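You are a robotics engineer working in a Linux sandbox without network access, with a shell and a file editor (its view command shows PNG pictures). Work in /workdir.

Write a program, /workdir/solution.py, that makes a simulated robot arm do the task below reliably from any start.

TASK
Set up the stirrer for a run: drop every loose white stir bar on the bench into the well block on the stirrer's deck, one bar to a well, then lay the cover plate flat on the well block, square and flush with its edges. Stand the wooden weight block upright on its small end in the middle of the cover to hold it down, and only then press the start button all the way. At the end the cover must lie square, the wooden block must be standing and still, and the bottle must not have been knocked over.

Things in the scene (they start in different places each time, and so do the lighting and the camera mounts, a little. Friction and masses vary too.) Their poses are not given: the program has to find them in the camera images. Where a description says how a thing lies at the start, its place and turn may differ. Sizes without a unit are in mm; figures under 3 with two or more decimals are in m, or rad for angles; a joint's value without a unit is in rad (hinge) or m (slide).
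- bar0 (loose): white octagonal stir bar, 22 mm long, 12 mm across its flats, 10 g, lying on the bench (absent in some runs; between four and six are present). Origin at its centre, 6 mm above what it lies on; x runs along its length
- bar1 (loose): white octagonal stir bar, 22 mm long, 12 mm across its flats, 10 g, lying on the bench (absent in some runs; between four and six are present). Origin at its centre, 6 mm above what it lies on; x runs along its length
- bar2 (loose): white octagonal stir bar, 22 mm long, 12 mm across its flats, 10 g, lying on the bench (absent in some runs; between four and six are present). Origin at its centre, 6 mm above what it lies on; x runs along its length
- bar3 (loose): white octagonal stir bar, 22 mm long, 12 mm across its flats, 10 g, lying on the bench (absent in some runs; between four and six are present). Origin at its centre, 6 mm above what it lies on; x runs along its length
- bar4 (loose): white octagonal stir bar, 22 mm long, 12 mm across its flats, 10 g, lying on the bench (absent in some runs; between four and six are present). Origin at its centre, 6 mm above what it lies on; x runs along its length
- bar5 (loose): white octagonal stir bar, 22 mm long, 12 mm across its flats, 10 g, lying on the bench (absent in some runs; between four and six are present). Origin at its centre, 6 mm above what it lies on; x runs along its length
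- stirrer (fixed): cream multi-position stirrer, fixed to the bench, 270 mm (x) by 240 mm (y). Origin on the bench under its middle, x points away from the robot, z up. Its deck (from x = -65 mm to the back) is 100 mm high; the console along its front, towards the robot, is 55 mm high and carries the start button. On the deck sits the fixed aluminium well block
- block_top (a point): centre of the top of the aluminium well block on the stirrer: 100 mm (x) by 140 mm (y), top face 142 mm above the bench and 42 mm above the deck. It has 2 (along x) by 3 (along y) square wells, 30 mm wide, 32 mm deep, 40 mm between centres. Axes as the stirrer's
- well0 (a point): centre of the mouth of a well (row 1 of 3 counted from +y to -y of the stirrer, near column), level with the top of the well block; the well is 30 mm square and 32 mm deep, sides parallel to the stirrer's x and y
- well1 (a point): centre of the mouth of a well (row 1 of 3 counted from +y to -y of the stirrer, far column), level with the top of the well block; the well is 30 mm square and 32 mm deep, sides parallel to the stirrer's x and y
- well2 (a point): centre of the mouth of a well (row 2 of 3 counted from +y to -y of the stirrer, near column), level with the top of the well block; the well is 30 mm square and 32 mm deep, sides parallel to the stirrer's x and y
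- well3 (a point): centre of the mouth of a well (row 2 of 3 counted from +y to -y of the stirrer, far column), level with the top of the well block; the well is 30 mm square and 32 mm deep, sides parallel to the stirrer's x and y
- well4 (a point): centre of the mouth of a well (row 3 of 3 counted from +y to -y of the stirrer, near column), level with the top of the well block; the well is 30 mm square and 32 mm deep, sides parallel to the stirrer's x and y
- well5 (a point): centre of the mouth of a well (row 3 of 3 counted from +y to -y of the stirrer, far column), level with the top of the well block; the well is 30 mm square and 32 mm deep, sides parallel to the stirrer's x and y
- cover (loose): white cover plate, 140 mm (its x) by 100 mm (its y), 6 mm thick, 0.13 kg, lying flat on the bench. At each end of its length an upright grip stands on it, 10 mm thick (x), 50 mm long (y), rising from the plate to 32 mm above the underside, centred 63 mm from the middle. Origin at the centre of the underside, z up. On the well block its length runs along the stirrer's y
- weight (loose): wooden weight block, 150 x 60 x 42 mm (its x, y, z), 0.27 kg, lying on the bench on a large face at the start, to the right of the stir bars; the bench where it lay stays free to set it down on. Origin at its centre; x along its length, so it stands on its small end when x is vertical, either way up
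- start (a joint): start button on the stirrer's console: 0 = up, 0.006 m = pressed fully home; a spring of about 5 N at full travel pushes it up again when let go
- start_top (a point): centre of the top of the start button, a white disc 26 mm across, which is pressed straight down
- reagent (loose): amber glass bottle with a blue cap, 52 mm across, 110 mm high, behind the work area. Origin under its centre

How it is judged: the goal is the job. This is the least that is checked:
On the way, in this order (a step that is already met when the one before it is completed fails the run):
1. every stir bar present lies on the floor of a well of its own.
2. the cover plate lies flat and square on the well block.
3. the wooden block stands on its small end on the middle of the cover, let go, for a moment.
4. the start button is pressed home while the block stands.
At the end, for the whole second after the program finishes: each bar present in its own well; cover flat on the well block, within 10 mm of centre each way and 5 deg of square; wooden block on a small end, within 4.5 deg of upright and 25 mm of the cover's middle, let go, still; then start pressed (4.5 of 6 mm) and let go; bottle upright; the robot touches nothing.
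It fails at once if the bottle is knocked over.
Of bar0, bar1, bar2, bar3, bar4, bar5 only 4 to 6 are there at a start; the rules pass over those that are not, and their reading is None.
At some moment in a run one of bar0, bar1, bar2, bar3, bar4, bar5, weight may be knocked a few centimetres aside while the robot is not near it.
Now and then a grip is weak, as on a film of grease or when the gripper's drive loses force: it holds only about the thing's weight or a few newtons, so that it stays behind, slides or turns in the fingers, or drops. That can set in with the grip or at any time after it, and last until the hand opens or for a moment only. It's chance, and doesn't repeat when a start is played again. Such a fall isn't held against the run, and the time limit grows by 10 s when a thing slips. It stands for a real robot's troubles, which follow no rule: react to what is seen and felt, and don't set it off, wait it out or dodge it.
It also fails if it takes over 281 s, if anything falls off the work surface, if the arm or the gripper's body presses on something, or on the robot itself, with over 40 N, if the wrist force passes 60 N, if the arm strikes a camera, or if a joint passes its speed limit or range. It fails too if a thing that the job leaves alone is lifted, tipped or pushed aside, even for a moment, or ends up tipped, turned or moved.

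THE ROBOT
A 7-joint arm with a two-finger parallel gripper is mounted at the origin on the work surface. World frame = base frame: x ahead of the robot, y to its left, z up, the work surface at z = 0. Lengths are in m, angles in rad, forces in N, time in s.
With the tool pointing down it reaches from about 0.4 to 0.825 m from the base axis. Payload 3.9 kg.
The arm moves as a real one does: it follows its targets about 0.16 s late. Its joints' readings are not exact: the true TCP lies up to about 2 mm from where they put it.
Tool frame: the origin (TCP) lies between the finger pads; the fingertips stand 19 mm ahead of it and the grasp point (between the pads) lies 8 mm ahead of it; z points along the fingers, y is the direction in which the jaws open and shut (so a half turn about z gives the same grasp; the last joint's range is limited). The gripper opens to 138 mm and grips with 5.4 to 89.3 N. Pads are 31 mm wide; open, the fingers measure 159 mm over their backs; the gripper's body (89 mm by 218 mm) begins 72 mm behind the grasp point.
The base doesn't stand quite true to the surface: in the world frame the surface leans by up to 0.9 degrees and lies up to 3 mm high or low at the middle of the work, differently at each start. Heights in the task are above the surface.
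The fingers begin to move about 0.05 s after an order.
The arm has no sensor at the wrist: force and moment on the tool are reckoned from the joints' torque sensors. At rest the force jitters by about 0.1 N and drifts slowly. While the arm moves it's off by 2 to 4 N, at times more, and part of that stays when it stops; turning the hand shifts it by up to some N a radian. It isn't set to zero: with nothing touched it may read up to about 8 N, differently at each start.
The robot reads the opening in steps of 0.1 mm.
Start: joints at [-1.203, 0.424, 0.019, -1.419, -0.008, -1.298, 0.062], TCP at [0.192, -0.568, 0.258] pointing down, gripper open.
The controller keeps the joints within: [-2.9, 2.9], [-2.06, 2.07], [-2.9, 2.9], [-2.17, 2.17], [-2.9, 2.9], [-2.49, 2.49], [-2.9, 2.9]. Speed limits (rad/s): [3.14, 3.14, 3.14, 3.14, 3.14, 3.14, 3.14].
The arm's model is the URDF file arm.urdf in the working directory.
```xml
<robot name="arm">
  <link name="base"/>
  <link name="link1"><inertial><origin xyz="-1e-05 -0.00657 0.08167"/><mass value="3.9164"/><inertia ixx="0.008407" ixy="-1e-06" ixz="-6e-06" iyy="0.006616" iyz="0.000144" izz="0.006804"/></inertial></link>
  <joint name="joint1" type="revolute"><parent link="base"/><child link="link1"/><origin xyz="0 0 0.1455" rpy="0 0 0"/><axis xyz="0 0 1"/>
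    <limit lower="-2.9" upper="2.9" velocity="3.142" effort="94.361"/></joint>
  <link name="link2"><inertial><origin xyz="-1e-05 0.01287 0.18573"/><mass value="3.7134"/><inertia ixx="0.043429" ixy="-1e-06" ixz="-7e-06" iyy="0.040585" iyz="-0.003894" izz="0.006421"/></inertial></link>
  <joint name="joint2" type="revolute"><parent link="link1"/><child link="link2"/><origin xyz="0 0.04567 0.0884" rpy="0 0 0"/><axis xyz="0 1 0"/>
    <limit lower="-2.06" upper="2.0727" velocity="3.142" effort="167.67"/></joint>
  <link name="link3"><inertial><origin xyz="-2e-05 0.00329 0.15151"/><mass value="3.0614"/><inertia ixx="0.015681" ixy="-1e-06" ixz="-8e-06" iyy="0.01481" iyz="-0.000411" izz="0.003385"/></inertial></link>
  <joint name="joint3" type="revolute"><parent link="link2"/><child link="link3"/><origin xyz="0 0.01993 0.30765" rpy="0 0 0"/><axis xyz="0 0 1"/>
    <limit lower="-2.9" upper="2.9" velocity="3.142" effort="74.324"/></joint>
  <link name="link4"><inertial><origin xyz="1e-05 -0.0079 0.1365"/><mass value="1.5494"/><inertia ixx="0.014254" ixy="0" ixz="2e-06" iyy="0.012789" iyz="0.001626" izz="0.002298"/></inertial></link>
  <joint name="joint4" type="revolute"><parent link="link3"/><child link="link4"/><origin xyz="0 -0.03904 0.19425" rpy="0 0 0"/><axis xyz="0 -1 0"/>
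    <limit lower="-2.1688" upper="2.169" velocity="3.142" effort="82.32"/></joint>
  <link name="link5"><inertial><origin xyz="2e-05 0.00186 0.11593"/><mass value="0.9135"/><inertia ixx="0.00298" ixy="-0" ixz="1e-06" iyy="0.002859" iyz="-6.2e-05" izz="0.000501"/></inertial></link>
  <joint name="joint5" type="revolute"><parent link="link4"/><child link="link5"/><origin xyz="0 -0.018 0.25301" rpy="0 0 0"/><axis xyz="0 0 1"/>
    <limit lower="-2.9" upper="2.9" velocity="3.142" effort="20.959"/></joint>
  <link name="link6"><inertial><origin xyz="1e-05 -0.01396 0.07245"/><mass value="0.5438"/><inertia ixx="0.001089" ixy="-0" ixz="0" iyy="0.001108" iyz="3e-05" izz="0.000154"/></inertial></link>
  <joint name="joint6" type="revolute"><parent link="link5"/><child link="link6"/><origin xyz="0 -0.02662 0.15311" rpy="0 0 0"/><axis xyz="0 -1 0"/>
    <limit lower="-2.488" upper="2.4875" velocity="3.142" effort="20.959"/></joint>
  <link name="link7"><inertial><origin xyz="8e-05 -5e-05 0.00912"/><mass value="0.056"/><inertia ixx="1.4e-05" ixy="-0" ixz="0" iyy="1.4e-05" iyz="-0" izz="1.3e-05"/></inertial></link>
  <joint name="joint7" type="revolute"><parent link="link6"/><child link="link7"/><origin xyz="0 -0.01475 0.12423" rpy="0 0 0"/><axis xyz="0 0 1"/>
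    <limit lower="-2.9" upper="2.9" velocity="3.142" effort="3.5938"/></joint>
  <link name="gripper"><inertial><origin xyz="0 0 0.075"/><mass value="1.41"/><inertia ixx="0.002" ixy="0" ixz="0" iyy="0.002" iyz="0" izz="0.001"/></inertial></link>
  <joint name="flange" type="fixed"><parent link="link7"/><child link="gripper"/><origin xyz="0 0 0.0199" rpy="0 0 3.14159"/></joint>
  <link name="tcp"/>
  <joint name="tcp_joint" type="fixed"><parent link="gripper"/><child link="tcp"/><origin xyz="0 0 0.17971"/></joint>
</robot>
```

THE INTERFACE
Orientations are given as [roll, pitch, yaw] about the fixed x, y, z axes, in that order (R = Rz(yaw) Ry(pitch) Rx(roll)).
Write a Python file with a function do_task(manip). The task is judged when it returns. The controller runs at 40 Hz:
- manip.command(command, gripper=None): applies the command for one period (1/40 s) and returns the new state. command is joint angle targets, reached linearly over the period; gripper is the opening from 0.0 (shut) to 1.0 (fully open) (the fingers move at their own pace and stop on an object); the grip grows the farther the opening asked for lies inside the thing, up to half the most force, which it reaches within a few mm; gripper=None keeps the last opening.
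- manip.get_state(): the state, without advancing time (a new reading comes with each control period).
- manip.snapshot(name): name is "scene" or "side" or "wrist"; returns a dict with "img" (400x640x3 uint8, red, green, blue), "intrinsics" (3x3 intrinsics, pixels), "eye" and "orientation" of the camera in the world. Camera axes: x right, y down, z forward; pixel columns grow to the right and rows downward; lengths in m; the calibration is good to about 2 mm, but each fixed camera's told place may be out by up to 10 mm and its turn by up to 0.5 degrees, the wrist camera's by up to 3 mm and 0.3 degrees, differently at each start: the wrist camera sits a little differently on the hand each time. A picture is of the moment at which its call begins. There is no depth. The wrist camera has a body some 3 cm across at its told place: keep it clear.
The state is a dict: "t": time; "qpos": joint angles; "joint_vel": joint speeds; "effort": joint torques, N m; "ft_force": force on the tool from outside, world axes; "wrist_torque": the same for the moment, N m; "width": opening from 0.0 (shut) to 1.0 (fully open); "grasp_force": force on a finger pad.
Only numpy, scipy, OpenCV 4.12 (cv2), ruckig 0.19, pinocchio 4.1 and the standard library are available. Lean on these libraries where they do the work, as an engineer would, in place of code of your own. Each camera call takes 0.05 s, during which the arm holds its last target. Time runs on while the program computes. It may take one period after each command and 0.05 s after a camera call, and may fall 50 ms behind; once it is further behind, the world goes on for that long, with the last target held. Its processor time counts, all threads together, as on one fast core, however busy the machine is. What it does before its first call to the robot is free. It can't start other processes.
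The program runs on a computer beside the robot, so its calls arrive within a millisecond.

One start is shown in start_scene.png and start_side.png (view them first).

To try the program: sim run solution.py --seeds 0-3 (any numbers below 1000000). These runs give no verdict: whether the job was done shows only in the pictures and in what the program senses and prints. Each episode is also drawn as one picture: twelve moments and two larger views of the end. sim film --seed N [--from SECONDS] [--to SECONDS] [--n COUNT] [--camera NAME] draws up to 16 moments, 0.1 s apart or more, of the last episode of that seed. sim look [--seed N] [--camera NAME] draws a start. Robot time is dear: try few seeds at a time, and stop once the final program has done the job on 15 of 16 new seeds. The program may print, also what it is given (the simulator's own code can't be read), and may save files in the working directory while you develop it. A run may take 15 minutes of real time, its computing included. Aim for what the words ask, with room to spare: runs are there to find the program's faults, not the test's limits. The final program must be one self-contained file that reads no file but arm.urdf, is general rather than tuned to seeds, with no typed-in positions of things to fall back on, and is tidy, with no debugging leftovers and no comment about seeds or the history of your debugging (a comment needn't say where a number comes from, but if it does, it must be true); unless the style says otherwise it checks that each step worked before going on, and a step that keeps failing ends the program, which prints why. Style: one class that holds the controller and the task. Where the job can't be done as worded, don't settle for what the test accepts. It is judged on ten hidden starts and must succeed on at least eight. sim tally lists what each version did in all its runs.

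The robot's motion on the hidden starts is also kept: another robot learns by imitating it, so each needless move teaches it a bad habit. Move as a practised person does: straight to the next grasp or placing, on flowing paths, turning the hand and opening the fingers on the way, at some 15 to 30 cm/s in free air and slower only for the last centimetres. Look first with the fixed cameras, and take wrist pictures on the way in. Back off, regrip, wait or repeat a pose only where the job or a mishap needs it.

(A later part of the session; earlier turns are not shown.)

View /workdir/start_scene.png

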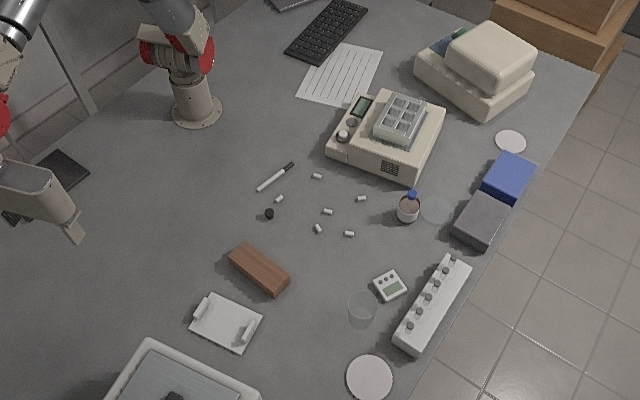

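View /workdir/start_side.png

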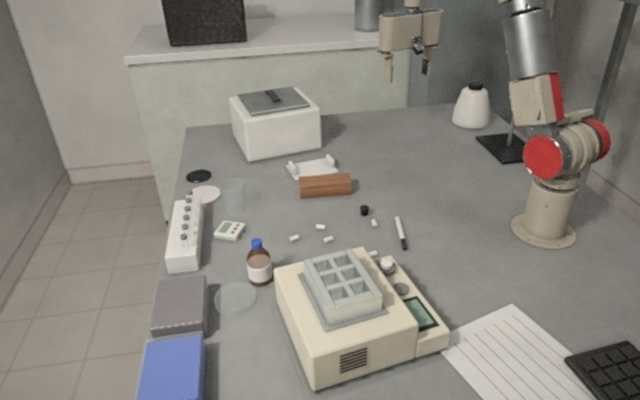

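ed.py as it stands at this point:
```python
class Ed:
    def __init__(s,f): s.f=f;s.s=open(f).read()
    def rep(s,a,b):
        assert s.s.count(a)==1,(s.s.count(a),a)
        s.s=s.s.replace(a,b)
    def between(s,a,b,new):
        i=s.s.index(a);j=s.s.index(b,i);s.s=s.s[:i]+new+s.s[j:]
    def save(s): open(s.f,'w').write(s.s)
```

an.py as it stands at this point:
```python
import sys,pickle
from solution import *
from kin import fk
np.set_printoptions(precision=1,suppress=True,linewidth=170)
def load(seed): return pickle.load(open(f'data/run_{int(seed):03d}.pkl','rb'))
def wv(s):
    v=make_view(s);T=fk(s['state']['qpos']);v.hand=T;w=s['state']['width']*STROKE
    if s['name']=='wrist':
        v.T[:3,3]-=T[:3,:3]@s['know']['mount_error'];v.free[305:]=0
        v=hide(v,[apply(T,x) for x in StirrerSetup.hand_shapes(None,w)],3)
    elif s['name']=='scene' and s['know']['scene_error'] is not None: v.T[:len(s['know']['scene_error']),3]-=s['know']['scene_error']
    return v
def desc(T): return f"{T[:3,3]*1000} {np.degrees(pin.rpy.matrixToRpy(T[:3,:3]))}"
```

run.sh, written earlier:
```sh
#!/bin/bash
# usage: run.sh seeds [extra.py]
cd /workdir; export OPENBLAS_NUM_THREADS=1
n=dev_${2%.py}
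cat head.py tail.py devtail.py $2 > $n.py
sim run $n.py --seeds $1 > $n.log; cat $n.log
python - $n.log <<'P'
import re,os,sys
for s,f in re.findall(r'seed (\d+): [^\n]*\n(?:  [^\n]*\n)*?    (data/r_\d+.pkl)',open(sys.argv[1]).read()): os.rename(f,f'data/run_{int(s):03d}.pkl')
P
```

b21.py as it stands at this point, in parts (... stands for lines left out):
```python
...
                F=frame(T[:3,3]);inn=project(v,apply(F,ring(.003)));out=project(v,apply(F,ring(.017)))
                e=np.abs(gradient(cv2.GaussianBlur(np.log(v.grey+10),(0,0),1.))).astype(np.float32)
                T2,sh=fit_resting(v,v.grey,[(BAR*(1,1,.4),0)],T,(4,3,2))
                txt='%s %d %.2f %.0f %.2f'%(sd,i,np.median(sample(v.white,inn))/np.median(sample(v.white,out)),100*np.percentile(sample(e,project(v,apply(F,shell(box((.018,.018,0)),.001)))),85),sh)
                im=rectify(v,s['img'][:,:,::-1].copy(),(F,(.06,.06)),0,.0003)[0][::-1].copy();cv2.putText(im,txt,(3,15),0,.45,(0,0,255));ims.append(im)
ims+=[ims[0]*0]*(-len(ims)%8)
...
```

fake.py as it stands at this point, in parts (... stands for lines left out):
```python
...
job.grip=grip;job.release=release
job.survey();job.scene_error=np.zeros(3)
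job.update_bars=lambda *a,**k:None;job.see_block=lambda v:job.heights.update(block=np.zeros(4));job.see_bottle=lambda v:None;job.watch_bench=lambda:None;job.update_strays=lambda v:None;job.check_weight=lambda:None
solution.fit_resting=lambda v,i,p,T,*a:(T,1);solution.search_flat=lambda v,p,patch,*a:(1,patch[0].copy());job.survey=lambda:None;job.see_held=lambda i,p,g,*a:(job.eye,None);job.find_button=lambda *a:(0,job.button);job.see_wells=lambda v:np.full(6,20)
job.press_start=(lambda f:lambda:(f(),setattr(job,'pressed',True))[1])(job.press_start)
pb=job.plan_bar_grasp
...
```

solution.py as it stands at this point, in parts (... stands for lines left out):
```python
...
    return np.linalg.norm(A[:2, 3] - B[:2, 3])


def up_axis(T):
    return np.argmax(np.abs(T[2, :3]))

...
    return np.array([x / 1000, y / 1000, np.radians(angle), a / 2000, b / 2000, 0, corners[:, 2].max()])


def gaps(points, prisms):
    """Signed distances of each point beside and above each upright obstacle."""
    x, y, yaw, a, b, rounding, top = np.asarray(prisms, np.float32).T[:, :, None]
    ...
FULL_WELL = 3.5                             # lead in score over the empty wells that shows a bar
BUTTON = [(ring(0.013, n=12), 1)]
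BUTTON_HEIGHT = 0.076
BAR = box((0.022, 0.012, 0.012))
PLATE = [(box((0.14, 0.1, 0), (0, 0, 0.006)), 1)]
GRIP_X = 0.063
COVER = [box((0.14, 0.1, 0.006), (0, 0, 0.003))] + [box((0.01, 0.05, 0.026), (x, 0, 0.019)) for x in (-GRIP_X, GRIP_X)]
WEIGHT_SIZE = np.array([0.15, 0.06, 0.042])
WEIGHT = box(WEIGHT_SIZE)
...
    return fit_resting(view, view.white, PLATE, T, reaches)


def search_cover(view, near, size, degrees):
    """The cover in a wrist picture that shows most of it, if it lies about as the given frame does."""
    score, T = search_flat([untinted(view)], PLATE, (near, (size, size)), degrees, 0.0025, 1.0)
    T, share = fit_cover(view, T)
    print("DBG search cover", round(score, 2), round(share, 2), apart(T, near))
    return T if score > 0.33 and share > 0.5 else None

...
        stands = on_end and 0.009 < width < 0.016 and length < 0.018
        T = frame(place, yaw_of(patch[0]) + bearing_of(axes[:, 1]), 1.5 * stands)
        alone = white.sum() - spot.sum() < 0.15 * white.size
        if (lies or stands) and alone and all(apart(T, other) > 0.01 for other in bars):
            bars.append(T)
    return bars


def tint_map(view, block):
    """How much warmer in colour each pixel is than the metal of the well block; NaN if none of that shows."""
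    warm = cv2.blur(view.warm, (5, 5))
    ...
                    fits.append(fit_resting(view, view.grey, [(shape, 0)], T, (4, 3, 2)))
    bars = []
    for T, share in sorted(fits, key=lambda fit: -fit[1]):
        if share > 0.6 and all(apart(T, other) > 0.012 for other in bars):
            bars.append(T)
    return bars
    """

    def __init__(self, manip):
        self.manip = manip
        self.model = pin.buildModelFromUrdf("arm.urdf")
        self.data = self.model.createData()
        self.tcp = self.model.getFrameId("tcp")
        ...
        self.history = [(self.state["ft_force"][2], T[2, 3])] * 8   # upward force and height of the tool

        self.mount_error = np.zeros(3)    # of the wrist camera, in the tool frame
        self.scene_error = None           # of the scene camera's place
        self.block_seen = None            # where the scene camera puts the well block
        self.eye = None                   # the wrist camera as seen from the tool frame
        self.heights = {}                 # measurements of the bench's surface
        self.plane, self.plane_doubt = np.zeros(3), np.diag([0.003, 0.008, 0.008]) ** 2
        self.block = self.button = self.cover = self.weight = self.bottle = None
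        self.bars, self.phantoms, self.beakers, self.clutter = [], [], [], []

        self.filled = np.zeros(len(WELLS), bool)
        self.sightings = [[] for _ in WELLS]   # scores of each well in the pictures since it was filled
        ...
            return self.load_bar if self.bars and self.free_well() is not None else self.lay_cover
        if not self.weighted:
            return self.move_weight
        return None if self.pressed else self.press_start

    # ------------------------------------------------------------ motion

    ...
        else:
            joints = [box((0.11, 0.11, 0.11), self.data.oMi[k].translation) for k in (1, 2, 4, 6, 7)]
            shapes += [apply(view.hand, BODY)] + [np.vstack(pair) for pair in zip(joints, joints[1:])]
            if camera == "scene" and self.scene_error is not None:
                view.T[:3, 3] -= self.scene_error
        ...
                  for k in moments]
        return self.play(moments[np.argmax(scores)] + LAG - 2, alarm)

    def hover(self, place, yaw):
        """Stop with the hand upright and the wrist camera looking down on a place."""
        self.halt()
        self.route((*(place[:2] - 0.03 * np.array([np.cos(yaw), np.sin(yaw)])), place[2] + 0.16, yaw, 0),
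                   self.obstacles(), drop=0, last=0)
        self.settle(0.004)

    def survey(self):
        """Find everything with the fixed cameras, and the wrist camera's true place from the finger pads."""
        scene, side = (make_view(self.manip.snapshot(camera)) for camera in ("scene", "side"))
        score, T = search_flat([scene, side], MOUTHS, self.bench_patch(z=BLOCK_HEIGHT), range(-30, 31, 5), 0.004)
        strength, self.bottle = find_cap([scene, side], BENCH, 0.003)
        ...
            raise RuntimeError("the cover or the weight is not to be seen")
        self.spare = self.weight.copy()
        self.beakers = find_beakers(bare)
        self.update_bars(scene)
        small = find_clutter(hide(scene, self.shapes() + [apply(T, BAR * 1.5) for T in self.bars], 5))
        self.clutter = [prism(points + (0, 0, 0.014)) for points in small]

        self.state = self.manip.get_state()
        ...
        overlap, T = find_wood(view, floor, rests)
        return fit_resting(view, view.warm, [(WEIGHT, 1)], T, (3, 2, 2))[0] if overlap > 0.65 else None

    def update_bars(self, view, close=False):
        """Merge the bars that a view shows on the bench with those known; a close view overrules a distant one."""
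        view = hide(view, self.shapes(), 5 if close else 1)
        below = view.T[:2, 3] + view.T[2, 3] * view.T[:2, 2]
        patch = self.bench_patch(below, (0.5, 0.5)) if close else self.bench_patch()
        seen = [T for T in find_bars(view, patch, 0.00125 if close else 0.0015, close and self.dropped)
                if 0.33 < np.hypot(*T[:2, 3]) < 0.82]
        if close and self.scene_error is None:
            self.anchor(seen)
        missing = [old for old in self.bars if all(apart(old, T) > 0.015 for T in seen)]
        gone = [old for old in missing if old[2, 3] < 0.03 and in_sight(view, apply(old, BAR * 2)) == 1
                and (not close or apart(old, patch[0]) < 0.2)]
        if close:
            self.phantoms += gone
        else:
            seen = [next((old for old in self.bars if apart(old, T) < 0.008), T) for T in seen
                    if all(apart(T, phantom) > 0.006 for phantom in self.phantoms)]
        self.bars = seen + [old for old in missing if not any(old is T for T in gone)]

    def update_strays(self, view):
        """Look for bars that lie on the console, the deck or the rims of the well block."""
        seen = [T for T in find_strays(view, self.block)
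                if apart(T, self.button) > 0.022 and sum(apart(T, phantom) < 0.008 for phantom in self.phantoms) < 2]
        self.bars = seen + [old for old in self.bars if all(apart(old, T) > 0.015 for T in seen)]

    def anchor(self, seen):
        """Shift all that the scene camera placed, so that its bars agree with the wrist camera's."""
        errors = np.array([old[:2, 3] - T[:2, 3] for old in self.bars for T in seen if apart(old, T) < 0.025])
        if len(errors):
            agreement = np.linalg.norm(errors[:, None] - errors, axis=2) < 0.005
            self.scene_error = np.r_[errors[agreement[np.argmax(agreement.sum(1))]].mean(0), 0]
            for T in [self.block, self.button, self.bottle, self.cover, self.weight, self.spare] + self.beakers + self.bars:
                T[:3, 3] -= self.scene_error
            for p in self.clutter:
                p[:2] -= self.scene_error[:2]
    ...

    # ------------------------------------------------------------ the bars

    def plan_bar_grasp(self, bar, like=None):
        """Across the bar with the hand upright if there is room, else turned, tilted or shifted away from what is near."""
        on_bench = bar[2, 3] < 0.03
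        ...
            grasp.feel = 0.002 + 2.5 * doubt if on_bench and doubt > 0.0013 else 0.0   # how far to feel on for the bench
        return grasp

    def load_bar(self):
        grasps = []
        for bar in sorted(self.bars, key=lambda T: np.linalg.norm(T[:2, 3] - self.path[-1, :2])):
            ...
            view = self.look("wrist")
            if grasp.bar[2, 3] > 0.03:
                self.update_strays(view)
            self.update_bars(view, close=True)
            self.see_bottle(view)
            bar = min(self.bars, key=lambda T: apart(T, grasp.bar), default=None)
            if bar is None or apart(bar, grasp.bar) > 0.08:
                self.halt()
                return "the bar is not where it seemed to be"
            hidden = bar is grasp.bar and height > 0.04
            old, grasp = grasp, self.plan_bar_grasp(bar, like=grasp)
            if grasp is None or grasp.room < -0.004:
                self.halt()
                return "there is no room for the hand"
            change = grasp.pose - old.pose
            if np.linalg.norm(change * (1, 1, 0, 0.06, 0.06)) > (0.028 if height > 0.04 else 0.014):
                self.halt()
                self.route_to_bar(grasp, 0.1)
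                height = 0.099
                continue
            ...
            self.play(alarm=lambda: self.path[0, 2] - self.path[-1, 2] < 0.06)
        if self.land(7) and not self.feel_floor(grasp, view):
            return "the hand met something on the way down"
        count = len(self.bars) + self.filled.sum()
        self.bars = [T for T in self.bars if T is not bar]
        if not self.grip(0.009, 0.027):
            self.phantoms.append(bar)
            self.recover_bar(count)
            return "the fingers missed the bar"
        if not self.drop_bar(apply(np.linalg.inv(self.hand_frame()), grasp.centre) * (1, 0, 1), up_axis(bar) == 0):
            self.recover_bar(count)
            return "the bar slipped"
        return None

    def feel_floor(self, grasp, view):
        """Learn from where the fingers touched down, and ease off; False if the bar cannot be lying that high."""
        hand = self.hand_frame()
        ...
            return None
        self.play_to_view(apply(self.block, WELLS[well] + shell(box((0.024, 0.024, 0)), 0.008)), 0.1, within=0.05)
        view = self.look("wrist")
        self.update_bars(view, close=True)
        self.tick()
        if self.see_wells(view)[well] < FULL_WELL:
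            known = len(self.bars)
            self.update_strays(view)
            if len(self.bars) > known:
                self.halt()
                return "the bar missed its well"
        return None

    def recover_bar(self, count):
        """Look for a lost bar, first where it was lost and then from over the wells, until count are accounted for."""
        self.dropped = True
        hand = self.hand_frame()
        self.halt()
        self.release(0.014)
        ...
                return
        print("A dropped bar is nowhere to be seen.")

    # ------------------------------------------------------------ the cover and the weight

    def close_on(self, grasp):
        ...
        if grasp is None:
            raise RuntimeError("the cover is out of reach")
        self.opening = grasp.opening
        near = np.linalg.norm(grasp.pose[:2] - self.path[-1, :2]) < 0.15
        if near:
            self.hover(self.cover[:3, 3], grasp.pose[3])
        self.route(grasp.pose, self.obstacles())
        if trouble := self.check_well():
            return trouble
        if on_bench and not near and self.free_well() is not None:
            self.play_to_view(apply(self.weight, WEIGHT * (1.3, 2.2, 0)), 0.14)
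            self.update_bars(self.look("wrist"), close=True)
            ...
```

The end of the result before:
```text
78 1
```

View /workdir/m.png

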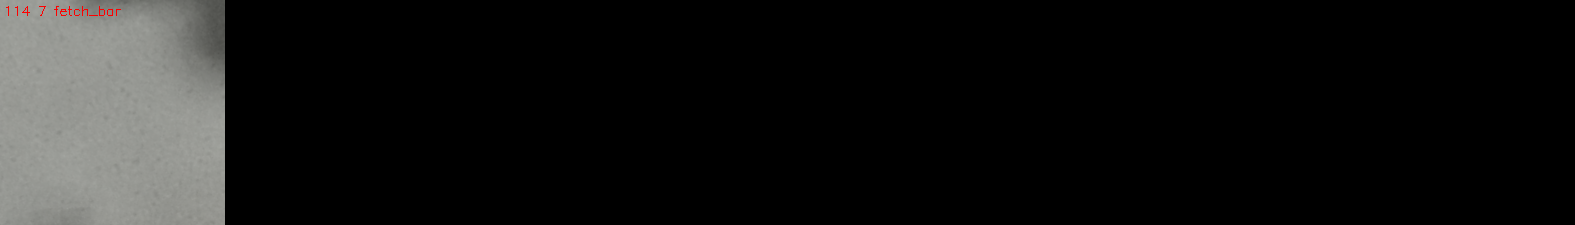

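```bash
cd /workdir && python - <<'E'
from ed import Ed
e=Ed('head.py')
e.rep("def tint_map(",'''def find_touching_bar(view, patch, step=0.001):
    """Score and frame of the likeliest bar on a patch, also if it lies against something: white, with three dark sides."""
    image, grid = rectify(view, view.white, patch, 0.008, step)
    free = rectify(view, view.free, patch, 0.008, step)[0] == 255
    if free.mean() < 0.1:
        return 0.0, None
    ground = cv2.medianBlur(np.uint8(np.where(free, image, np.median(image[free]))), int(0.051 / step))
    white = np.float32(np.clip((image / (ground + 4.0) - 1) / 0.2, 0, 1))
    v, u = np.mgrid[-18:19, -18:19] * step
    best = (0.0, None)
    for yaw in np.radians(range(0, 180, 12)):
        x, y = u * np.cos(yaw) + v * np.sin(yaw), v * np.cos(yaw) - u * np.sin(yaw)
        zones = [(np.abs(x) < 0.01) & (np.abs(y) < 0.004)]
        zones += [(np.abs(x - a) < 0.002) & (np.abs(y) < 0.004) for a in (-0.0145, 0.0145)]
        zones += [(np.abs(x) < 0.01) & (np.abs(y - b) < 0.002) for b in (-0.009, 0.009)]
        inside, *sides = (cv2.filter2D(white if k else white * free, -1, np.float32(zone / zone.sum()))
                          for k, zone in enumerate(zones))
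        sides = np.sort(sides, axis=0)
        _, top, _, (column, row) = cv2.minMaxLoc(inside - sides[2] - 0.15 * sides[3])
        if top > best[0]:
            best = (top, frame(grid @ (column, row, 1) - (0, 0, 0.002), yaw_of(patch[0]) + yaw))
    return best


def tint_map(''')
e.rep("def gaps(points",'''def corners_of(obstacle):
    x, y, yaw, a, b, _, top = obstacle
    return apply(frame((x, y, top / 2), yaw), box((2 * a, 2 * b, top)))


def gaps(points''')
e.save()
E
export OPENBLAS_NUM_THREADS=1; cat head.py tail.py > solution.py; cat > b25.py <<'E'
from an import *
import time
class M:
    def __init__(s,d): s.d=d
    def get_state(s): return s.d[0]['state']
    def snapshot(s,n): return next(x for x in s.d if x['name']==n)
F=[];P_=[]
def tile(v,s,T,txt):
    im=rectify(v,s['img'][:,:,::-1]*(.6+.4*(v.free[...,None]>0)),(frame(T[:3,3]),(.08,.08)),0,.0004)[0].astype(np.uint8).copy()
    c=(apply(frame(yaw=yaw_of(T)),box((.022,.012,0)))[:,:2]/.0004+100).astype(np.int32);cv2.polylines(im,[cv2.convexHull(c)],True,(0,255,0));cv2.putText(im,txt,(3,15),0,.45,(0,0,255));return im
for sd in sys.argv[1:]:
    r=load(sd);j=StirrerSetup(M(r['shots']));j.survey();e=r['shots'][6]['know']['scene_error']
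    for p in j.clutter: p[:2]-=e[:2]
    for i,s in enumerate(r['shots']):
        k=s['know']
        if s['name']=='wrist' and s['who'] in('fetch_bar','recover_bar') and k['scene_error'] is not None:
            for a in('block','bottle','cover','weight'): setattr(j,a,k[a])
            v=hide(wv(s),j.shapes()+[corners_of(p) for p in j.clutter],1);below = v.T[:2, 3] + v.T[2, 3] * v.T[:2, 2]
            seen=find_bars(hide(v,j.shapes(),5),j.bench_patch(below,(.5,.5)),.00125,False)
            for b in seen[:1]:
                sc,T=find_touching_bar(v,j.bench_patch(b[:2,3],(.06,.06)))
                if T is not None: P_.append((sc,apart(T,b)*1000,np.degrees(wrap(yaw_of(T)-yaw_of(b),np.pi))))
            v=hide(v,[apply(T,BAR) for T in seen],1);t=time.time()
            sc,T=find_touching_bar(v,j.bench_patch(below,(.26,.26)));t=time.time()-t
            if T is not None: F.append((sc,tile(v,s,T,'%s %d %.2f'%(sd,i,sc))))
np.set_printoptions(precision=2)
print(t,len(P_),np.percentile(np.abs(P_),[0,5,25,50,95,100],axis=0).T,len(F))
F.sort(key=lambda x:-x[0]);ims=[f[1] for f in F[:36]]
cv2.imwrite('m.png',np.vstack([np.hstack(ims[i:i+9]) for i in range(0,len(ims),9)]))
E
python b25.py 3 4 5 6 100 101 102 103 104 105 106 107 109 110 111 112 113 114
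```

View /workdir/m.png

```text
Traceback (most recent call last):
  File "/workdir/b25.py", line 21, in <module>
    sc,T=find_touching_bar(v,j.bench_patch(b[:2,3],(.06,.06)))
         ~~~~~~~~~~~~~~~~~^^^^^^^^^^^^^^^^^^^^^^^^^^^^^^^^^^^^
  File "/workdir/solution.py", line 384, in find_touching_bar
    ground = cv2.medianBlur(np.uint8(np.where(free, image, np.median(image[free]))), int(0.051 / step))
cv2.error: OpenCV(4.12.0) /io/opencv/modules/imgproc/src/median_blur.dispatch.cpp:192: error: (-215:Assertion failed) (ksize % 2 == 1) && (_src0.dims() <= 2 ) in function 'medianBlur'
```

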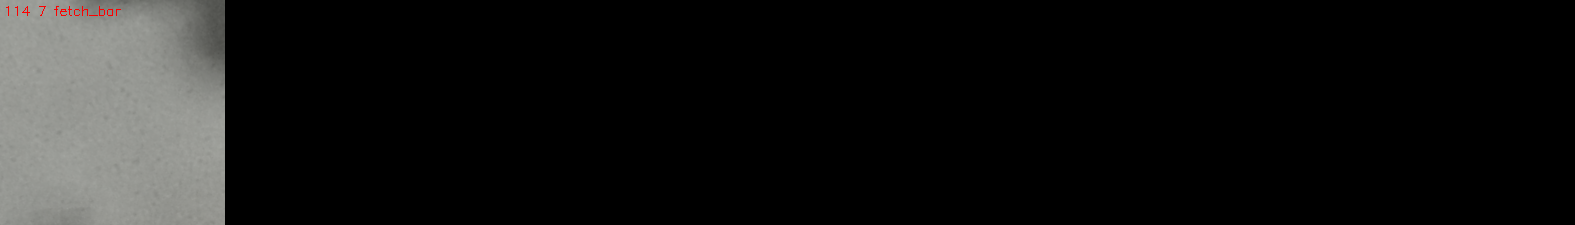

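```bash
cd /workdir && sed -i 's|int(0.051 / step))|int(0.05 / step) \| 1)|' head.py; export OPENBLAS_NUM_THREADS=1; cat head.py tail.py > solution.py; python b25.py 3 4 5 6 100 101 102 103 104 105 106 107 109 110 111 112 113 114
```

View /workdir/m.png

```text
1.2542524337768555 73 [[ 0.71  0.87  0.96  0.99  1.    1.  ]
 [ 0.71  0.71  0.71  0.71  1.58  1.58]
 [ 0.3   0.6   2.25  3.62  7.74 12.75]] 93
```

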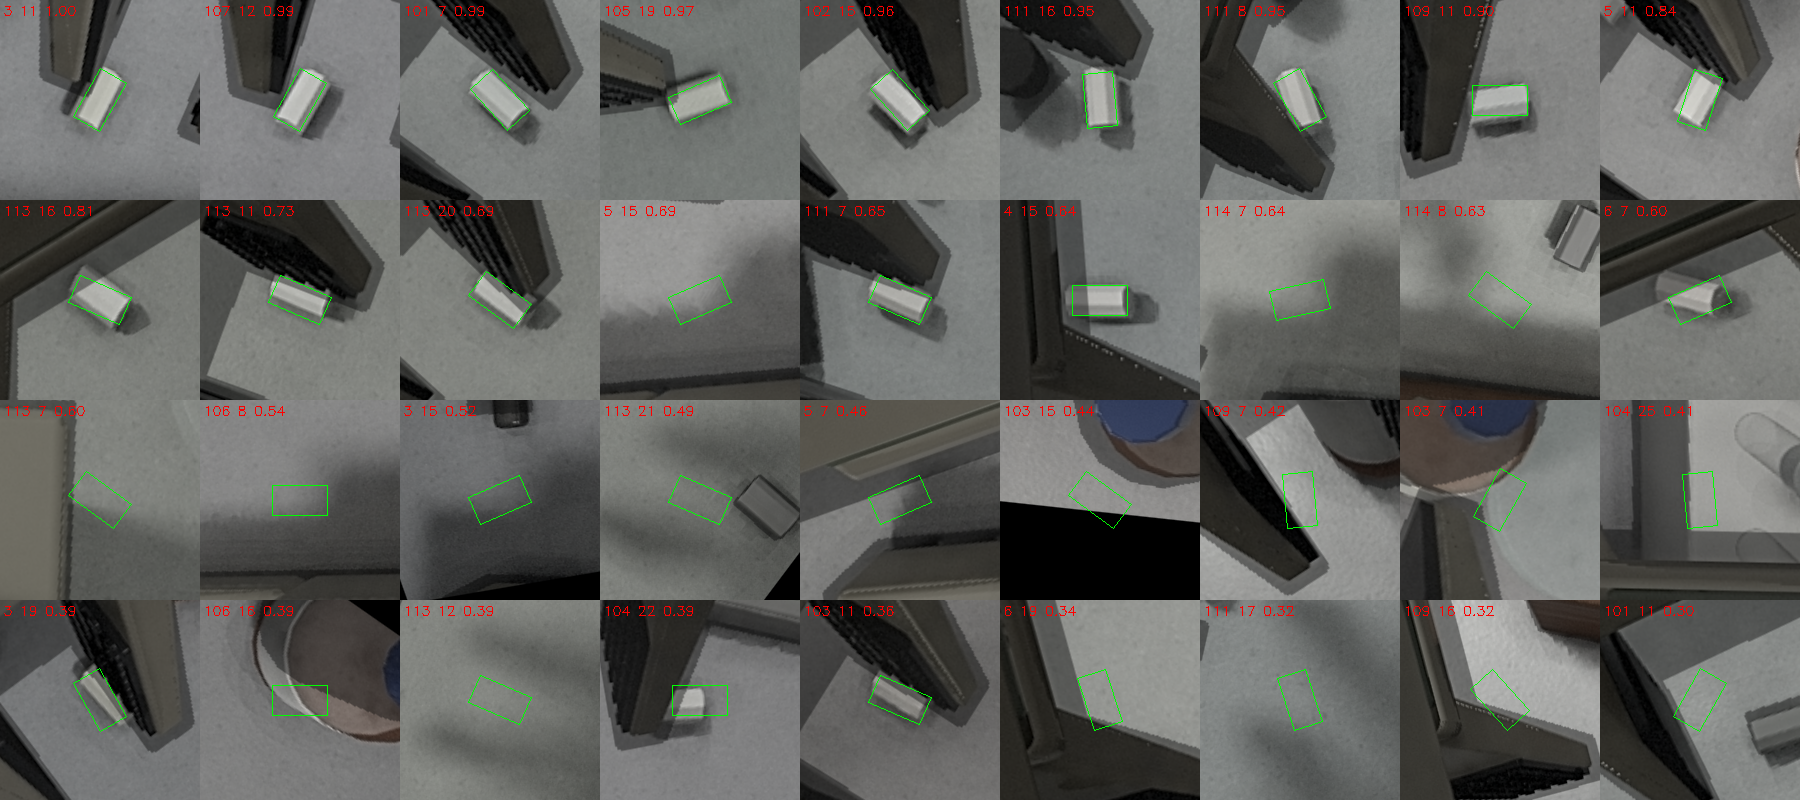

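```bash
cd /workdir && python - <<'E'
from ed import Ed
e=Ed('head.py')
e.between("def find_touching_bar","def tint_map",'''def find_touching_bar(view, patch, step=0.001):
    """The likeliest bar on a patch, or None; it may lie against something, as only three sides need show darker."""
    light = np.log(view.white + 10)
    best = (0.13, None)
    for yaw in np.radians(range(0, 180, 10)):
        turned = (patch[0] @ frame(yaw=yaw), patch[1])
        image, grid = rectify(view, light, turned, 0.008, step)
        free = cv2.blur(rectify(view, view.free, turned, 0.008, step)[0], (19, 7)) > 215
        inside, end, flank = (cv2.blur(image, size) for size in ((17, 5), (3, 7), (17, 3)))
        steps = [np.minimum(inside, np.roll(strip, sign * within, axis)) - np.roll(strip, sign * beyond, axis)
                 for strip, axis, within, beyond in ((end, 1, 7, 14), (flank, 0, 2, 8)) for sign in (-1, 1)]
        ranked = np.sort(np.minimum(steps, 0.4), axis=0)
        score = np.where(free & (ranked[1] > 0.08), (ranked[1] + ranked.mean(0)) / 2, 0)
        _, top, _, (u, v) = cv2.minMaxLoc(score[15:-15, 15:-15])
        if top > best[0]:
            best = (top, frame(grid @ (u + 15, v + 15, 1) - (0, 0, 0.002), yaw_of(turned[0])))
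    return best


''')
e.save()
e=Ed('b25.py');e.rep("(.06,.06)","(.06,.06)");e.rep("(.26,.26)","(.32,.32)");e.rep("ims=[f[1] for f in F[:36]]","ims=[f[1] for f in F[:36]];ims+=[ims[0]*0]*(-len(ims)%9)");e.save()
E
export OPENBLAS_NUM_THREADS=1; cat head.py tail.py > solution.py; python b25.py 3 4 5 6 100 101 102 103 104 105 106 107 109 110 111 112 113 114
```

View /workdir/m.png

```text
0.15819144248962402 73 [[ 0.3   0.36  0.39  0.4   0.4   0.4 ]
 [ 0.71  0.71  0.71  0.71  2.29  4.53]
 [ 0.01  0.31  2.62  5.62 20.33 34.61]] 87
```

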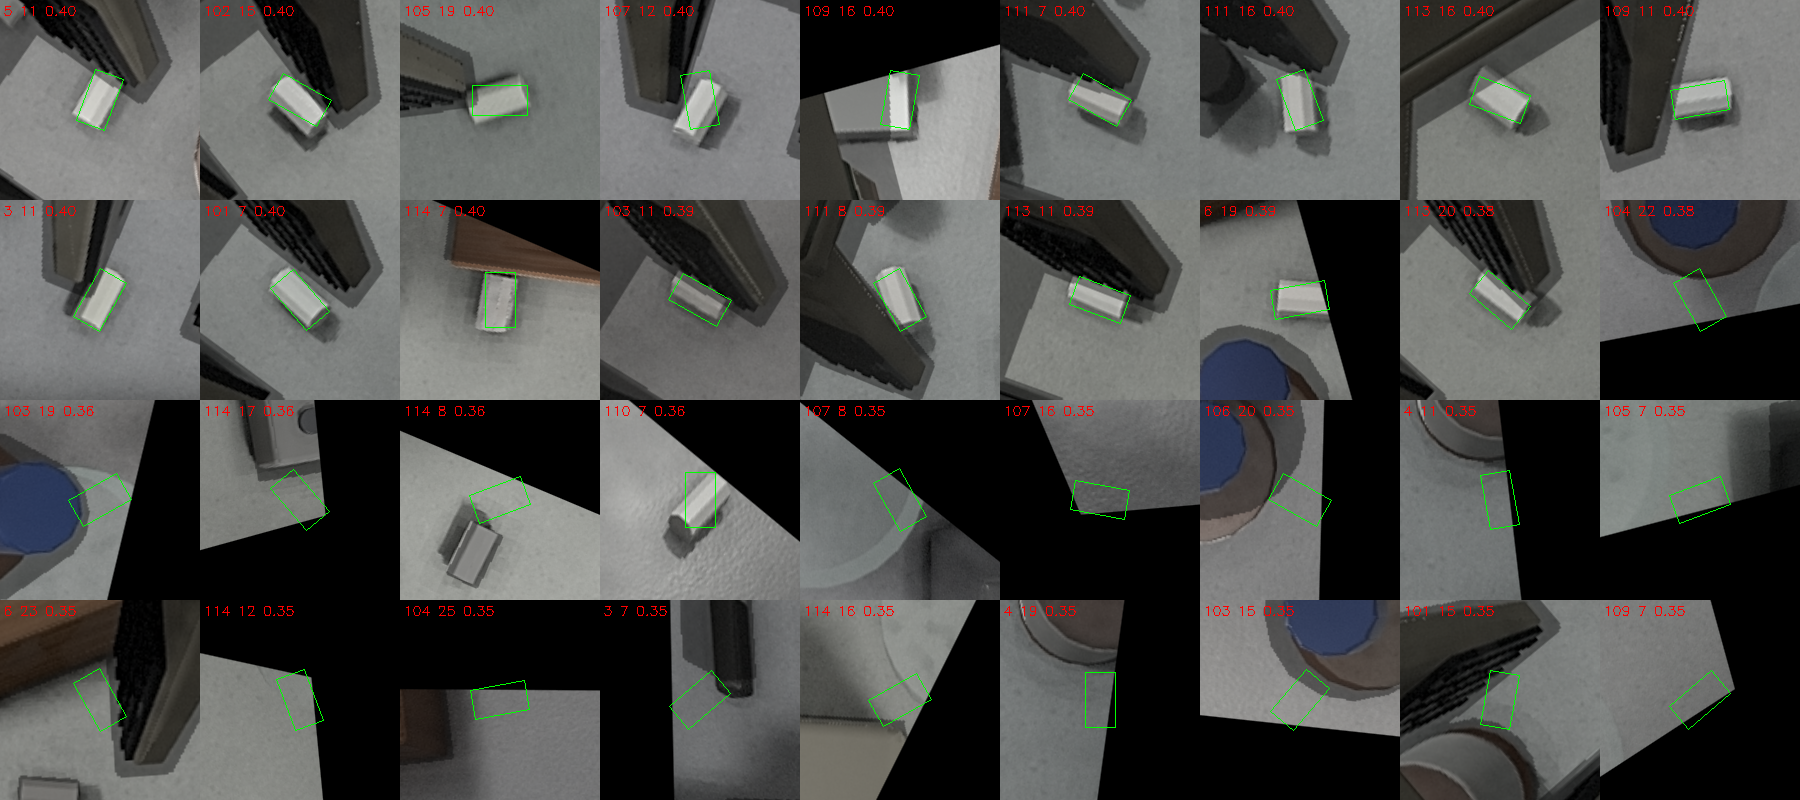

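```bash
cd /workdir && python - <<'E'
from ed import Ed
e=Ed('head.py')
e.between("def find_touching_bar","def tint_map",'''def find_touching_bar(view, patch, step=0.001):
    """The likeliest bar on a patch, or None; it may lie against something, as only three sides need show darker."""
    light = np.log(view.white + 10)
    best, T = 0.12, None
    for yaw in np.radians(range(0, 180, 10)):
        turned = (patch[0] @ frame(yaw=yaw), patch[1])
        image, grid = rectify(view, light, turned, 0.008, step)
        hidden = rectify(view, view.free, turned, 0.008, step)[0] < 255
        inside = cv2.blur(np.where(hidden, image - 0.5, image), (19, 7))
        steps = []
        for size, axis, within, beyond in (((3, 7), 1, 7, 14), ((17, 3), 0, 2, 8)):
            strip = cv2.blur(np.where(hidden, 6, image), size)
            steps += [np.minimum(inside, np.roll(strip, sign * within, axis)) - np.roll(strip, sign * beyond, axis)
                      for sign in (-1, 1)]
        steps = np.clip(steps, 0, 0.6)
        third = np.maximum(np.minimum(steps[:2].min(0), steps[2:].max(0)), np.minimum(steps[:2].max(0), steps[2:].min(0)))
        _, top, _, (u, v) = cv2.minMaxLoc(np.minimum(steps.mean(0), 1.5 * third)[15:-15, 15:-15])
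        if top > best:
            best, T = top, frame(grid @ (u + 15, v + 15, 1) - (0, 0, 0.002), yaw_of(turned[0]))
    if T is None:
        return 0, None
    T, share = fit_resting(view, view.white, [(BAR * (1, 1, 0.4), 1)], T, (3, 2, 2))
    return best + round(share*100), T


''')
e.save()
e=Ed('b25.py');e.rep("F.sort(key=lambda x:-x[0])","F.sort(key=lambda x:-(x[0]%1))");e.rep("P_.append((sc,","P_.append((sc%1,sc//1,");e.save()
E
export OPENBLAS_NUM_THREADS=1; cat head.py tail.py > solution.py; python b25.py 3 4 5 6 100 101 102 103 104 105 106 107 109 110 111 112 113 114
```

View /workdir/m.png

```text
0.08261394500732422 73 [[  0.34   0.39   0.47   0.5    0.57   0.6 ]
 [ 63.    73.    80.    90.   100.   100.  ]
 [  0.23   0.65   1.09   1.53   2.04   2.15]
 [  0.04   0.18   0.68   1.4    4.78   7.77]] 31
```

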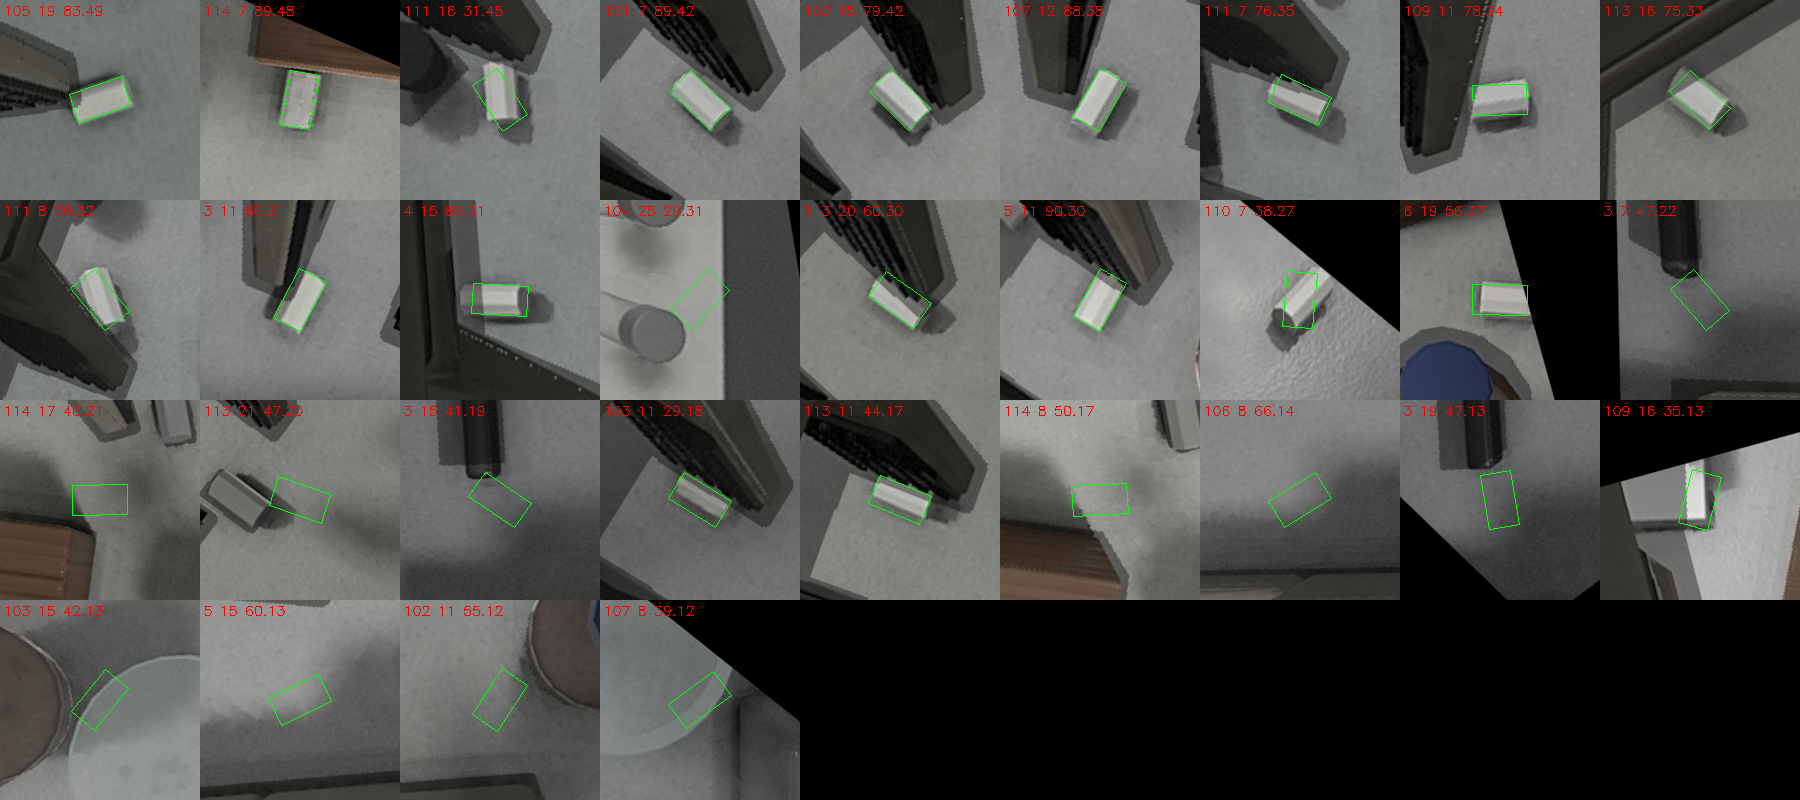

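```bash
cd /workdir && python - <<'E'
from ed import Ed
e=Ed('head.py')
e.rep("best, T = 0.12, None","best, T = 0.22, None")
e.rep("        return 0, None\n    T, share","        return None\n    T, share")
e.rep("return best + round(share*100), T","return T if share > 0.58 else None")
e.rep("BAR = box((0.022, 0.012, 0.012))\n","""BAR = box((0.022, 0.012, 0.012))
STANCES = ([(tilt, 0) for tilt in (0, 0.25, -0.25, 0.45, -0.45, 0.62, -0.62)],    # tilt and shift of the hand at a bar
           [(0, 0.012), (0, -0.012), (0.14, 0.014), (-0.14, -0.014)])             # for one that lies against something
""")
e.save()
e=Ed('tail.py')
e.rep('''        self.manip = manip
''','''        for count, size in ((1, 30), (55, 1)):   # claim memory now, as page faults would stall the arm in mid-move
            [np.ones(size << 20, np.uint8) for _ in range(count)]
        self.manip = manip
''')
e.rep("        self.bars, self.phantoms, self.beakers, self.clutter = [], [], [], []\n","""        self.bars, self.beakers, self.clutter = [], [], []
        self.newcomers = []               # bars that turned up later, which accounts for others that vanish
        self.phantoms = []                # places where a bar seemed to be, but was not
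""")
e.rep("        self.update_bars(scene)\n","        self.update_bars(scene)\n        self.newcomers = []\n")
e.between("    def update_bars","    def update_strays",'''    def update_bars(self, view, close=False):
        """Merge the bars that a view shows on the bench with those known; a close view overrules a distant one."""
        view = hide(view, self.shapes(), 5 if close else 1)
        below = view.T[:2, 3] + view.T[2, 3] * view.T[:2, 2]
        patch = self.bench_patch(below, (0.5, 0.5)) if close else self.bench_patch()
        seen = [T for T in find_bars(view, patch, 0.00125 if close else 0.0015, close and self.dropped)
                if 0.33 < np.hypot(*T[:2, 3]) < 0.82]
        if close and self.scene_error is None:
            self.anchor(seen)
        if not close:
            seen = [next((old for old in self.bars if apart(old, T) < 0.01), T) for T in seen if not near(T, self.phantoms, 0.006)]
        self.newcomers += [(T, close) for T in seen if not near(T, self.bars, 0.015)]
        kept = []
        for old in self.bars:
            if near(old, seen, 0.015):
                continue
            gone = old[2, 3] < 0.03 and in_sight(view, apply(old, BAR * 2)) == 1 and (not close or apart(old, patch[0]) < 0.2)
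            causes = [k for k, (T, sure) in enumerate(self.newcomers) if 0.015 * sure <= apart(old, T) < 0.15]
            if gone and causes:
                del self.newcomers[causes[-1]]
            else:
                kept.append(old)
        self.bars = seen + kept

    def spot_bar(self, view, place, size):
        """Look closely around a place for a bar that is not yet known."""
        things = self.shapes() + [corners_of(p) for p in self.clutter] + [apply(T, BAR * 0.8) for T in self.bars]
        return find_touching_bar(hide(view, things, 1), self.bench_patch(place[:2], (size, size)))

    def forget(self, bar):
        self.bars = [T for T in self.bars if T is not bar]

''')
e.rep("if all(apart(old, T) > 0.015 for T in seen)]\n\n    def anchor","if not near(old, seen, 0.015)]\n\n    def anchor")
e.between("    def hover","    def survey",'''    def hover(self, place, yaw):
        """Stop with the hand upright and the wrist camera looking down on a place, as nearly as the arm reaches."""
        self.halt()
        yaw = np.clip(yaw, bearing_of(place) - 1.6, bearing_of(place) + 1.6)
        spot = place[:2] - 0.03 * np.array([np.cos(yaw), np.sin(yaw)])
        spot *= np.clip(np.hypot(*spot), 0.42, 0.72) / np.hypot(*spot)
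        self.route((*spot, place[2] + 0.16, yaw, 0), self.obstacles(), drop=0, last=0)
        self.settle(0.004)

''')
e.between("    def plan_bar_grasp","    def load_bar",'''    def bar_grasps(self, bar, centre, stances, like):
        """Grasps from all round, the cheapest being across the bar with the hand upright."""
        bearing, heading = bearing_of(centre), yaw_of(bar)
        for turn, (tilt, shift) in itertools.product(np.radians(range(0, 360, 15)), stances):
            yaw = bearing + wrap(heading + turn - bearing)
            cost = 0.001 * abs(np.sin(turn)) + 0.004 * min(abs(wrap(turn, np.pi / 2)) / 0.5, 1)
            cost += 0.007 * tilt ** 2 + 0.002 * abs(tilt) + 0.2 * abs(shift) + 0.0003 * (yaw - bearing) ** 2
            if like is not None:
                cost += 0.003 * (abs(yaw - like.pose[3]) + abs(tilt - like.pose[4]))
            # A tilted hand takes the bar with the lower corner of its pads.
            ahead = shift + TIP * np.sin(tilt) - max(-0.009, min(0.02 * tilt, 0.009))
            height = 0.002 + 0.0155 * abs(np.sin(tilt)) + TIP * np.cos(tilt) - 0.006
            pose = np.array([*(centre + (ahead * np.cos(yaw), ahead * np.sin(yaw), height)), yaw, tilt])
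            size = 0.012 * abs(np.cos(turn)) + 0.022 * abs(np.sin(turn))
            for gap, extra in ((0.019, 0), (0.013, 0.002)):
                yield SimpleNamespace(pose=pose, opening=size + gap, cost=cost + extra, bar=bar, centre=centre)

    def plan_bar_grasp(self, bar, like=None):
        on_bench = bar[2, 3] < 0.03
        centre = np.r_[bar[:2, 3], self.bench_z(bar[:2, 3]) + 0.006 if on_bench else bar[2, 3]]
        obstacles = self.obstacles(bar=bar)
        obstacles = obstacles[gaps([centre], obstacles)[0][:, 0] < 0.2]
        grasps = []
        for stances in STANCES:
            grasps += self.bar_grasps(bar, centre, stances, like)
            grasp = self.choose(grasps, obstacles)
            if grasp is not None and grasp.room > 0.005:
                break
        if grasp is not None:
            row = np.r_[1, centre[:2] - BENCH_CENTRE]
            doubt = np.sqrt(row @ self.plane_doubt @ row)
            grasp.feel = 0.002 + 2.5 * doubt if on_bench and doubt > 0.0013 else 0.0   # how far to feel on for the bench
        return grasp

''')
e.between('''            self.update_bars(view, close=True)
            self.see_bottle(view)''',"            old, grasp = grasp, self.plan_bar_grasp",'''            self.update_bars(view, close=True)
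            self.see_bottle(view)
            bar = min(self.bars, key=lambda T: apart(T, grasp.bar))
            if bar is grasp.bar and bar[2, 3] < 0.03:
                self.forget(bar)
                gone = in_sight(hide(view, self.shapes(), 5), apply(bar, BAR * 2)) == 1
                spotted = self.spot_bar(view, bar[:3, 3], 0.22 if gone else 0.06)
                if gone and spotted is None:
                    self.phantoms.append(bar)
                    self.search_bar(bar[:3, 3])
                    return "the bar is not where it seemed to be"
                bar = bar if spotted is None else spotted
                self.bars.append(bar)
            hidden = bar is grasp.bar and height > 0.04
''')
e.between("        count = len(self.bars) + self.filled.sum()\n","    def feel_floor",'''        self.forget(bar)
        if not self.grip(0.009, 0.027):
            self.phantoms.append(bar)
            trouble = "the fingers missed the bar"
        elif not self.drop_bar(apply(np.linalg.inv(self.hand_frame()), grasp.centre) * (1, 0, 1), up_axis(bar) == 0):
            trouble = "the bar slipped"
        else:
            return None
        place = self.hand_frame()[:3, 3]
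        self.dropped = True
        self.halt()
        self.release(0.014)
        self.search_bar(place)
        return trouble

''')
e.between("    def recover_bar","    # ------------------------------------------------------------ the cover and",'''    def search_bar(self, place):
        """Look for a bar that was lost at a place: on the bench there, on the stirrer and in the wells."""
        count = len(self.bars) + self.filled.sum()
        self.newcomers = []
        yaw = self.path[0, 3]
        bench = [(np.r_[place[:2] - back * np.array([np.cos(yaw), np.sin(yaw)]), 0], yaw) for back in (0, 0.09)]
        stirrer = [(apply(self.block, (x, y, -0.03)), yaw_of(self.block)) for x, y in ((-0.02, -0.08), (-0.09, 0), (0.03, 0.07))]
        stops = stirrer + bench if apart(frame(place), self.block) < 0.17 else bench + stirrer[:2] * self.dropped
        for k, stop in enumerate(stops):
            self.hover(*stop)
            view = self.look("wrist")
            self.watch_bench()
            self.update_bars(view, close=True)
            self.see_block(view)
            self.update_strays(view)
            scores = np.where(self.filled, 0, np.nan_to_num(self.see_wells(view)))
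            if len(self.bars) + self.filled.sum() > count:
                break
            if (bar := self.spot_bar(view, place, 0.3)) is not None:
                self.bars.append(bar)
                break
            if self.dropped and scores.max() > FULL_WELL * max(2 - k / 2, 1):
                self.filled[np.argmax(scores)] = True
                break
        else:
            print("A bar is nowhere to be seen; going on without it.")
        self.newcomers = []

''')
e.rep("near = np.linalg.norm(grasp.pose[:2] - self.path[-1, :2]) < 0.15\n        if near:","again = np.linalg.norm(grasp.pose[:2] - self.path[-1, :2]) < 0.15\n        if again:")
e.rep("on_bench and not near and","on_bench and not again and")
e.save()
e=Ed('head.py')
e.rep("def up_axis","def near(T, others, distance):\n    return any(apart(T, other) < distance for other in others)\n\n\ndef up_axis")
e.rep("all(apart(T, other) > 0.01 for other in bars)","not near(T, bars, 0.01)")
e.rep("all(apart(T, other) > 0.012 for other in bars)","not near(T, bars, 0.012)")
e.rep("def search_cover(view, near,","def search_cover(view, guess,");e.rep("PLATE, (near, (size","PLATE, (guess, (size");e.rep("apart(T, near))","apart(T, guess))")
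e.save()
e=Ed('fake.py');e.rep("job.see_wells=","job.spot_bar=lambda v,p,s:frame(p,yaw_of(min(B0,key=lambda b:apart(b,frame(p)))));B0=list(job.bars);job.see_wells=");e.save()
E
export OPENBLAS_NUM_THREADS=1; cat head.py tail.py > solution.py; python fake.py 3; ./run.sh 114-117 | grep -v "DBG held\|DBG moved\|^     \["
```

```text
   grasp room 17 turn -15 tilt 0.00 yaw 117
Done after 53.6 s.
    [0.9 0.6 0.  1.5 1.  2.  2.4] [1.2  0.88 0.03 2.14 1.39 1.96 1.97]
   q4 max at 3.7 [ 0.415 -0.134  0.01 ] [-0.26  0.46  0.03 -2.14 -0.02 -0.54 -0.11]
seed 114: ran (57.12 s, 0.49 s of it while the program computed)
  peaks (forces smoothed over 0.04 s; joint_speed as a share of its limit): {'wrist_N': 16.26, 'joint_speed': 0.44}
  printed:
    DBG search cover 0.63 1.0 0.003149891481033542
    DBG cover placed 0.76 0.0013740646144202603 -0.004259871616712818
    DBG weight 0.93 0.00041732764318038487
    DBG button 0.76 [-0.1315 -0.0775 -0.066 ] 0.0019554634561277403
    DBG standing 0.0033253337550982922 1.0
    DBG press True 0.006115568156302015
    DBG standing 0.006539658918007421 1.0
    Done after 55.3 s.
    plane [-0.0031  0.0037 -0.0096] 3 filled 5 [24.2, 24.3, 18.0, 22.8, 22.3, 0.0]
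    weak [(41.6, 10, 19)] slow [(9.6, 'fetch_bar', 88, 0, 23), (15.5, 'watch_bench', 63, 1, 23)]
    data/r_1799224070377309529.pkl
seed 115: ran (61.97 s, 0.24 s of it while the program computed)
  peaks (forces smoothed over 0.04 s; joint_speed as a share of its limit): {'wrist_N': 20.76, 'joint_speed': 0.53}
  printed:
    DBG search cover 0.5 0.92 0.001965168585535241
    40.0 s, lay_cover: the grip on the cover was weak
    DBG search cover 0.6 0.9 0.0006032202653617735
    DBG cover placed 0.95 0.0025099609795597205 -0.001430242189540465
    DBG weight 0.79 0.000740298588730335
    DBG button 0.8 [-0.1325 -0.0755 -0.066 ] 0.004382813106135903
    DBG standing 0.006189897157057425 1.0
    DBG press True 0.005886804792472611
    DBG standing 0.0059852995369793095 1.0
    Done after 60.5 s.
    plane [-0.0021 -0.0044 -0.0047] 3 filled 5 [14.5, 15.4, 16.0, 11.2, 9.4, 0.0]
    weak [(30.5, 12, 19), (38.7, 10, 19), (46.5, 10, 19)] slow []
    data/r_1799224078664680901.pkl
seed 116: ran (56.54 s, 0.29 s of it while the program computed)
  peaks (forces smoothed over 0.04 s; joint_speed as a share of its limit): {'wrist_N': 17.18, 'joint_speed': 0.86}
  printed:
    DBG search cover 0.51 0.84 0.006388706885729339
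    DBG cover placed 0.9 0.001957672858940864 0.006529796632235296
    DBG weight 0.66 0.005811451224828068
    DBG button 0.71 [-0.1315 -0.0765 -0.066 ] 0.0009832399700281992
    DBG standing 0.0015265888128503733 1.0
    DBG press True 0.006149736940452566
    DBG standing 0.003366533447124657 1.0
    Done after 55.0 s.
    plane [ 0.0022 -0.0001  0.0038] 2 filled 5 [18.1, 20.5, 18.8, 24.8, 22.2, 0.0]
    weak [(30.5, 11, 36)] slow [(19.8, 'watch_bench', 80, 0, 23)]
    data/r_1799224094288321455.pkl
seed 117: ran (64.22 s, 0.14 s of it while the program computed)
  peaks (forces smoothed over 0.04 s; joint_speed as a share of its limit): {'wrist_N': 25.2, 'joint_speed': 0.64}
  printed:
    37.4 s, load_bar: the bar slipped
    DBG search cover 0.65 1.0 0.003473192244182672
    DBG cover placed 0.98 0.0011089506649768538 0.002720298941563115
    DBG weight 0.84 0.0007340425711398018
    DBG button 0.77 [-0.1315 -0.0755 -0.066 ] 0.002110746965615631
    DBG standing 0.006530813388921162 1.0
    DBG press True 0.006310721436758843
    DBG standing 0.006269329109560931 1.0
    Done after 62.7 s.
    plane [0.0013 0.0026 0.0075] 2 filled 6 [16.8, 17.9, 16.8, 17.0, 14.8, 18.7]
    weak [(35.9, 12, 25)] slow [(37.4, 'watch_bench', 103, 10, 24)]
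    data/r_1799224092665695478.pkl
seed 114 drawn, picture: /workdir/pics/film_61_114.png
seed 115 drawn, picture: /workdir/pics/film_61_115.png
seed 116 drawn, picture: /workdir/pics/film_61_116.png
seed 117 drawn, picture: /workdir/pics/film_61_117.png
4 run
```

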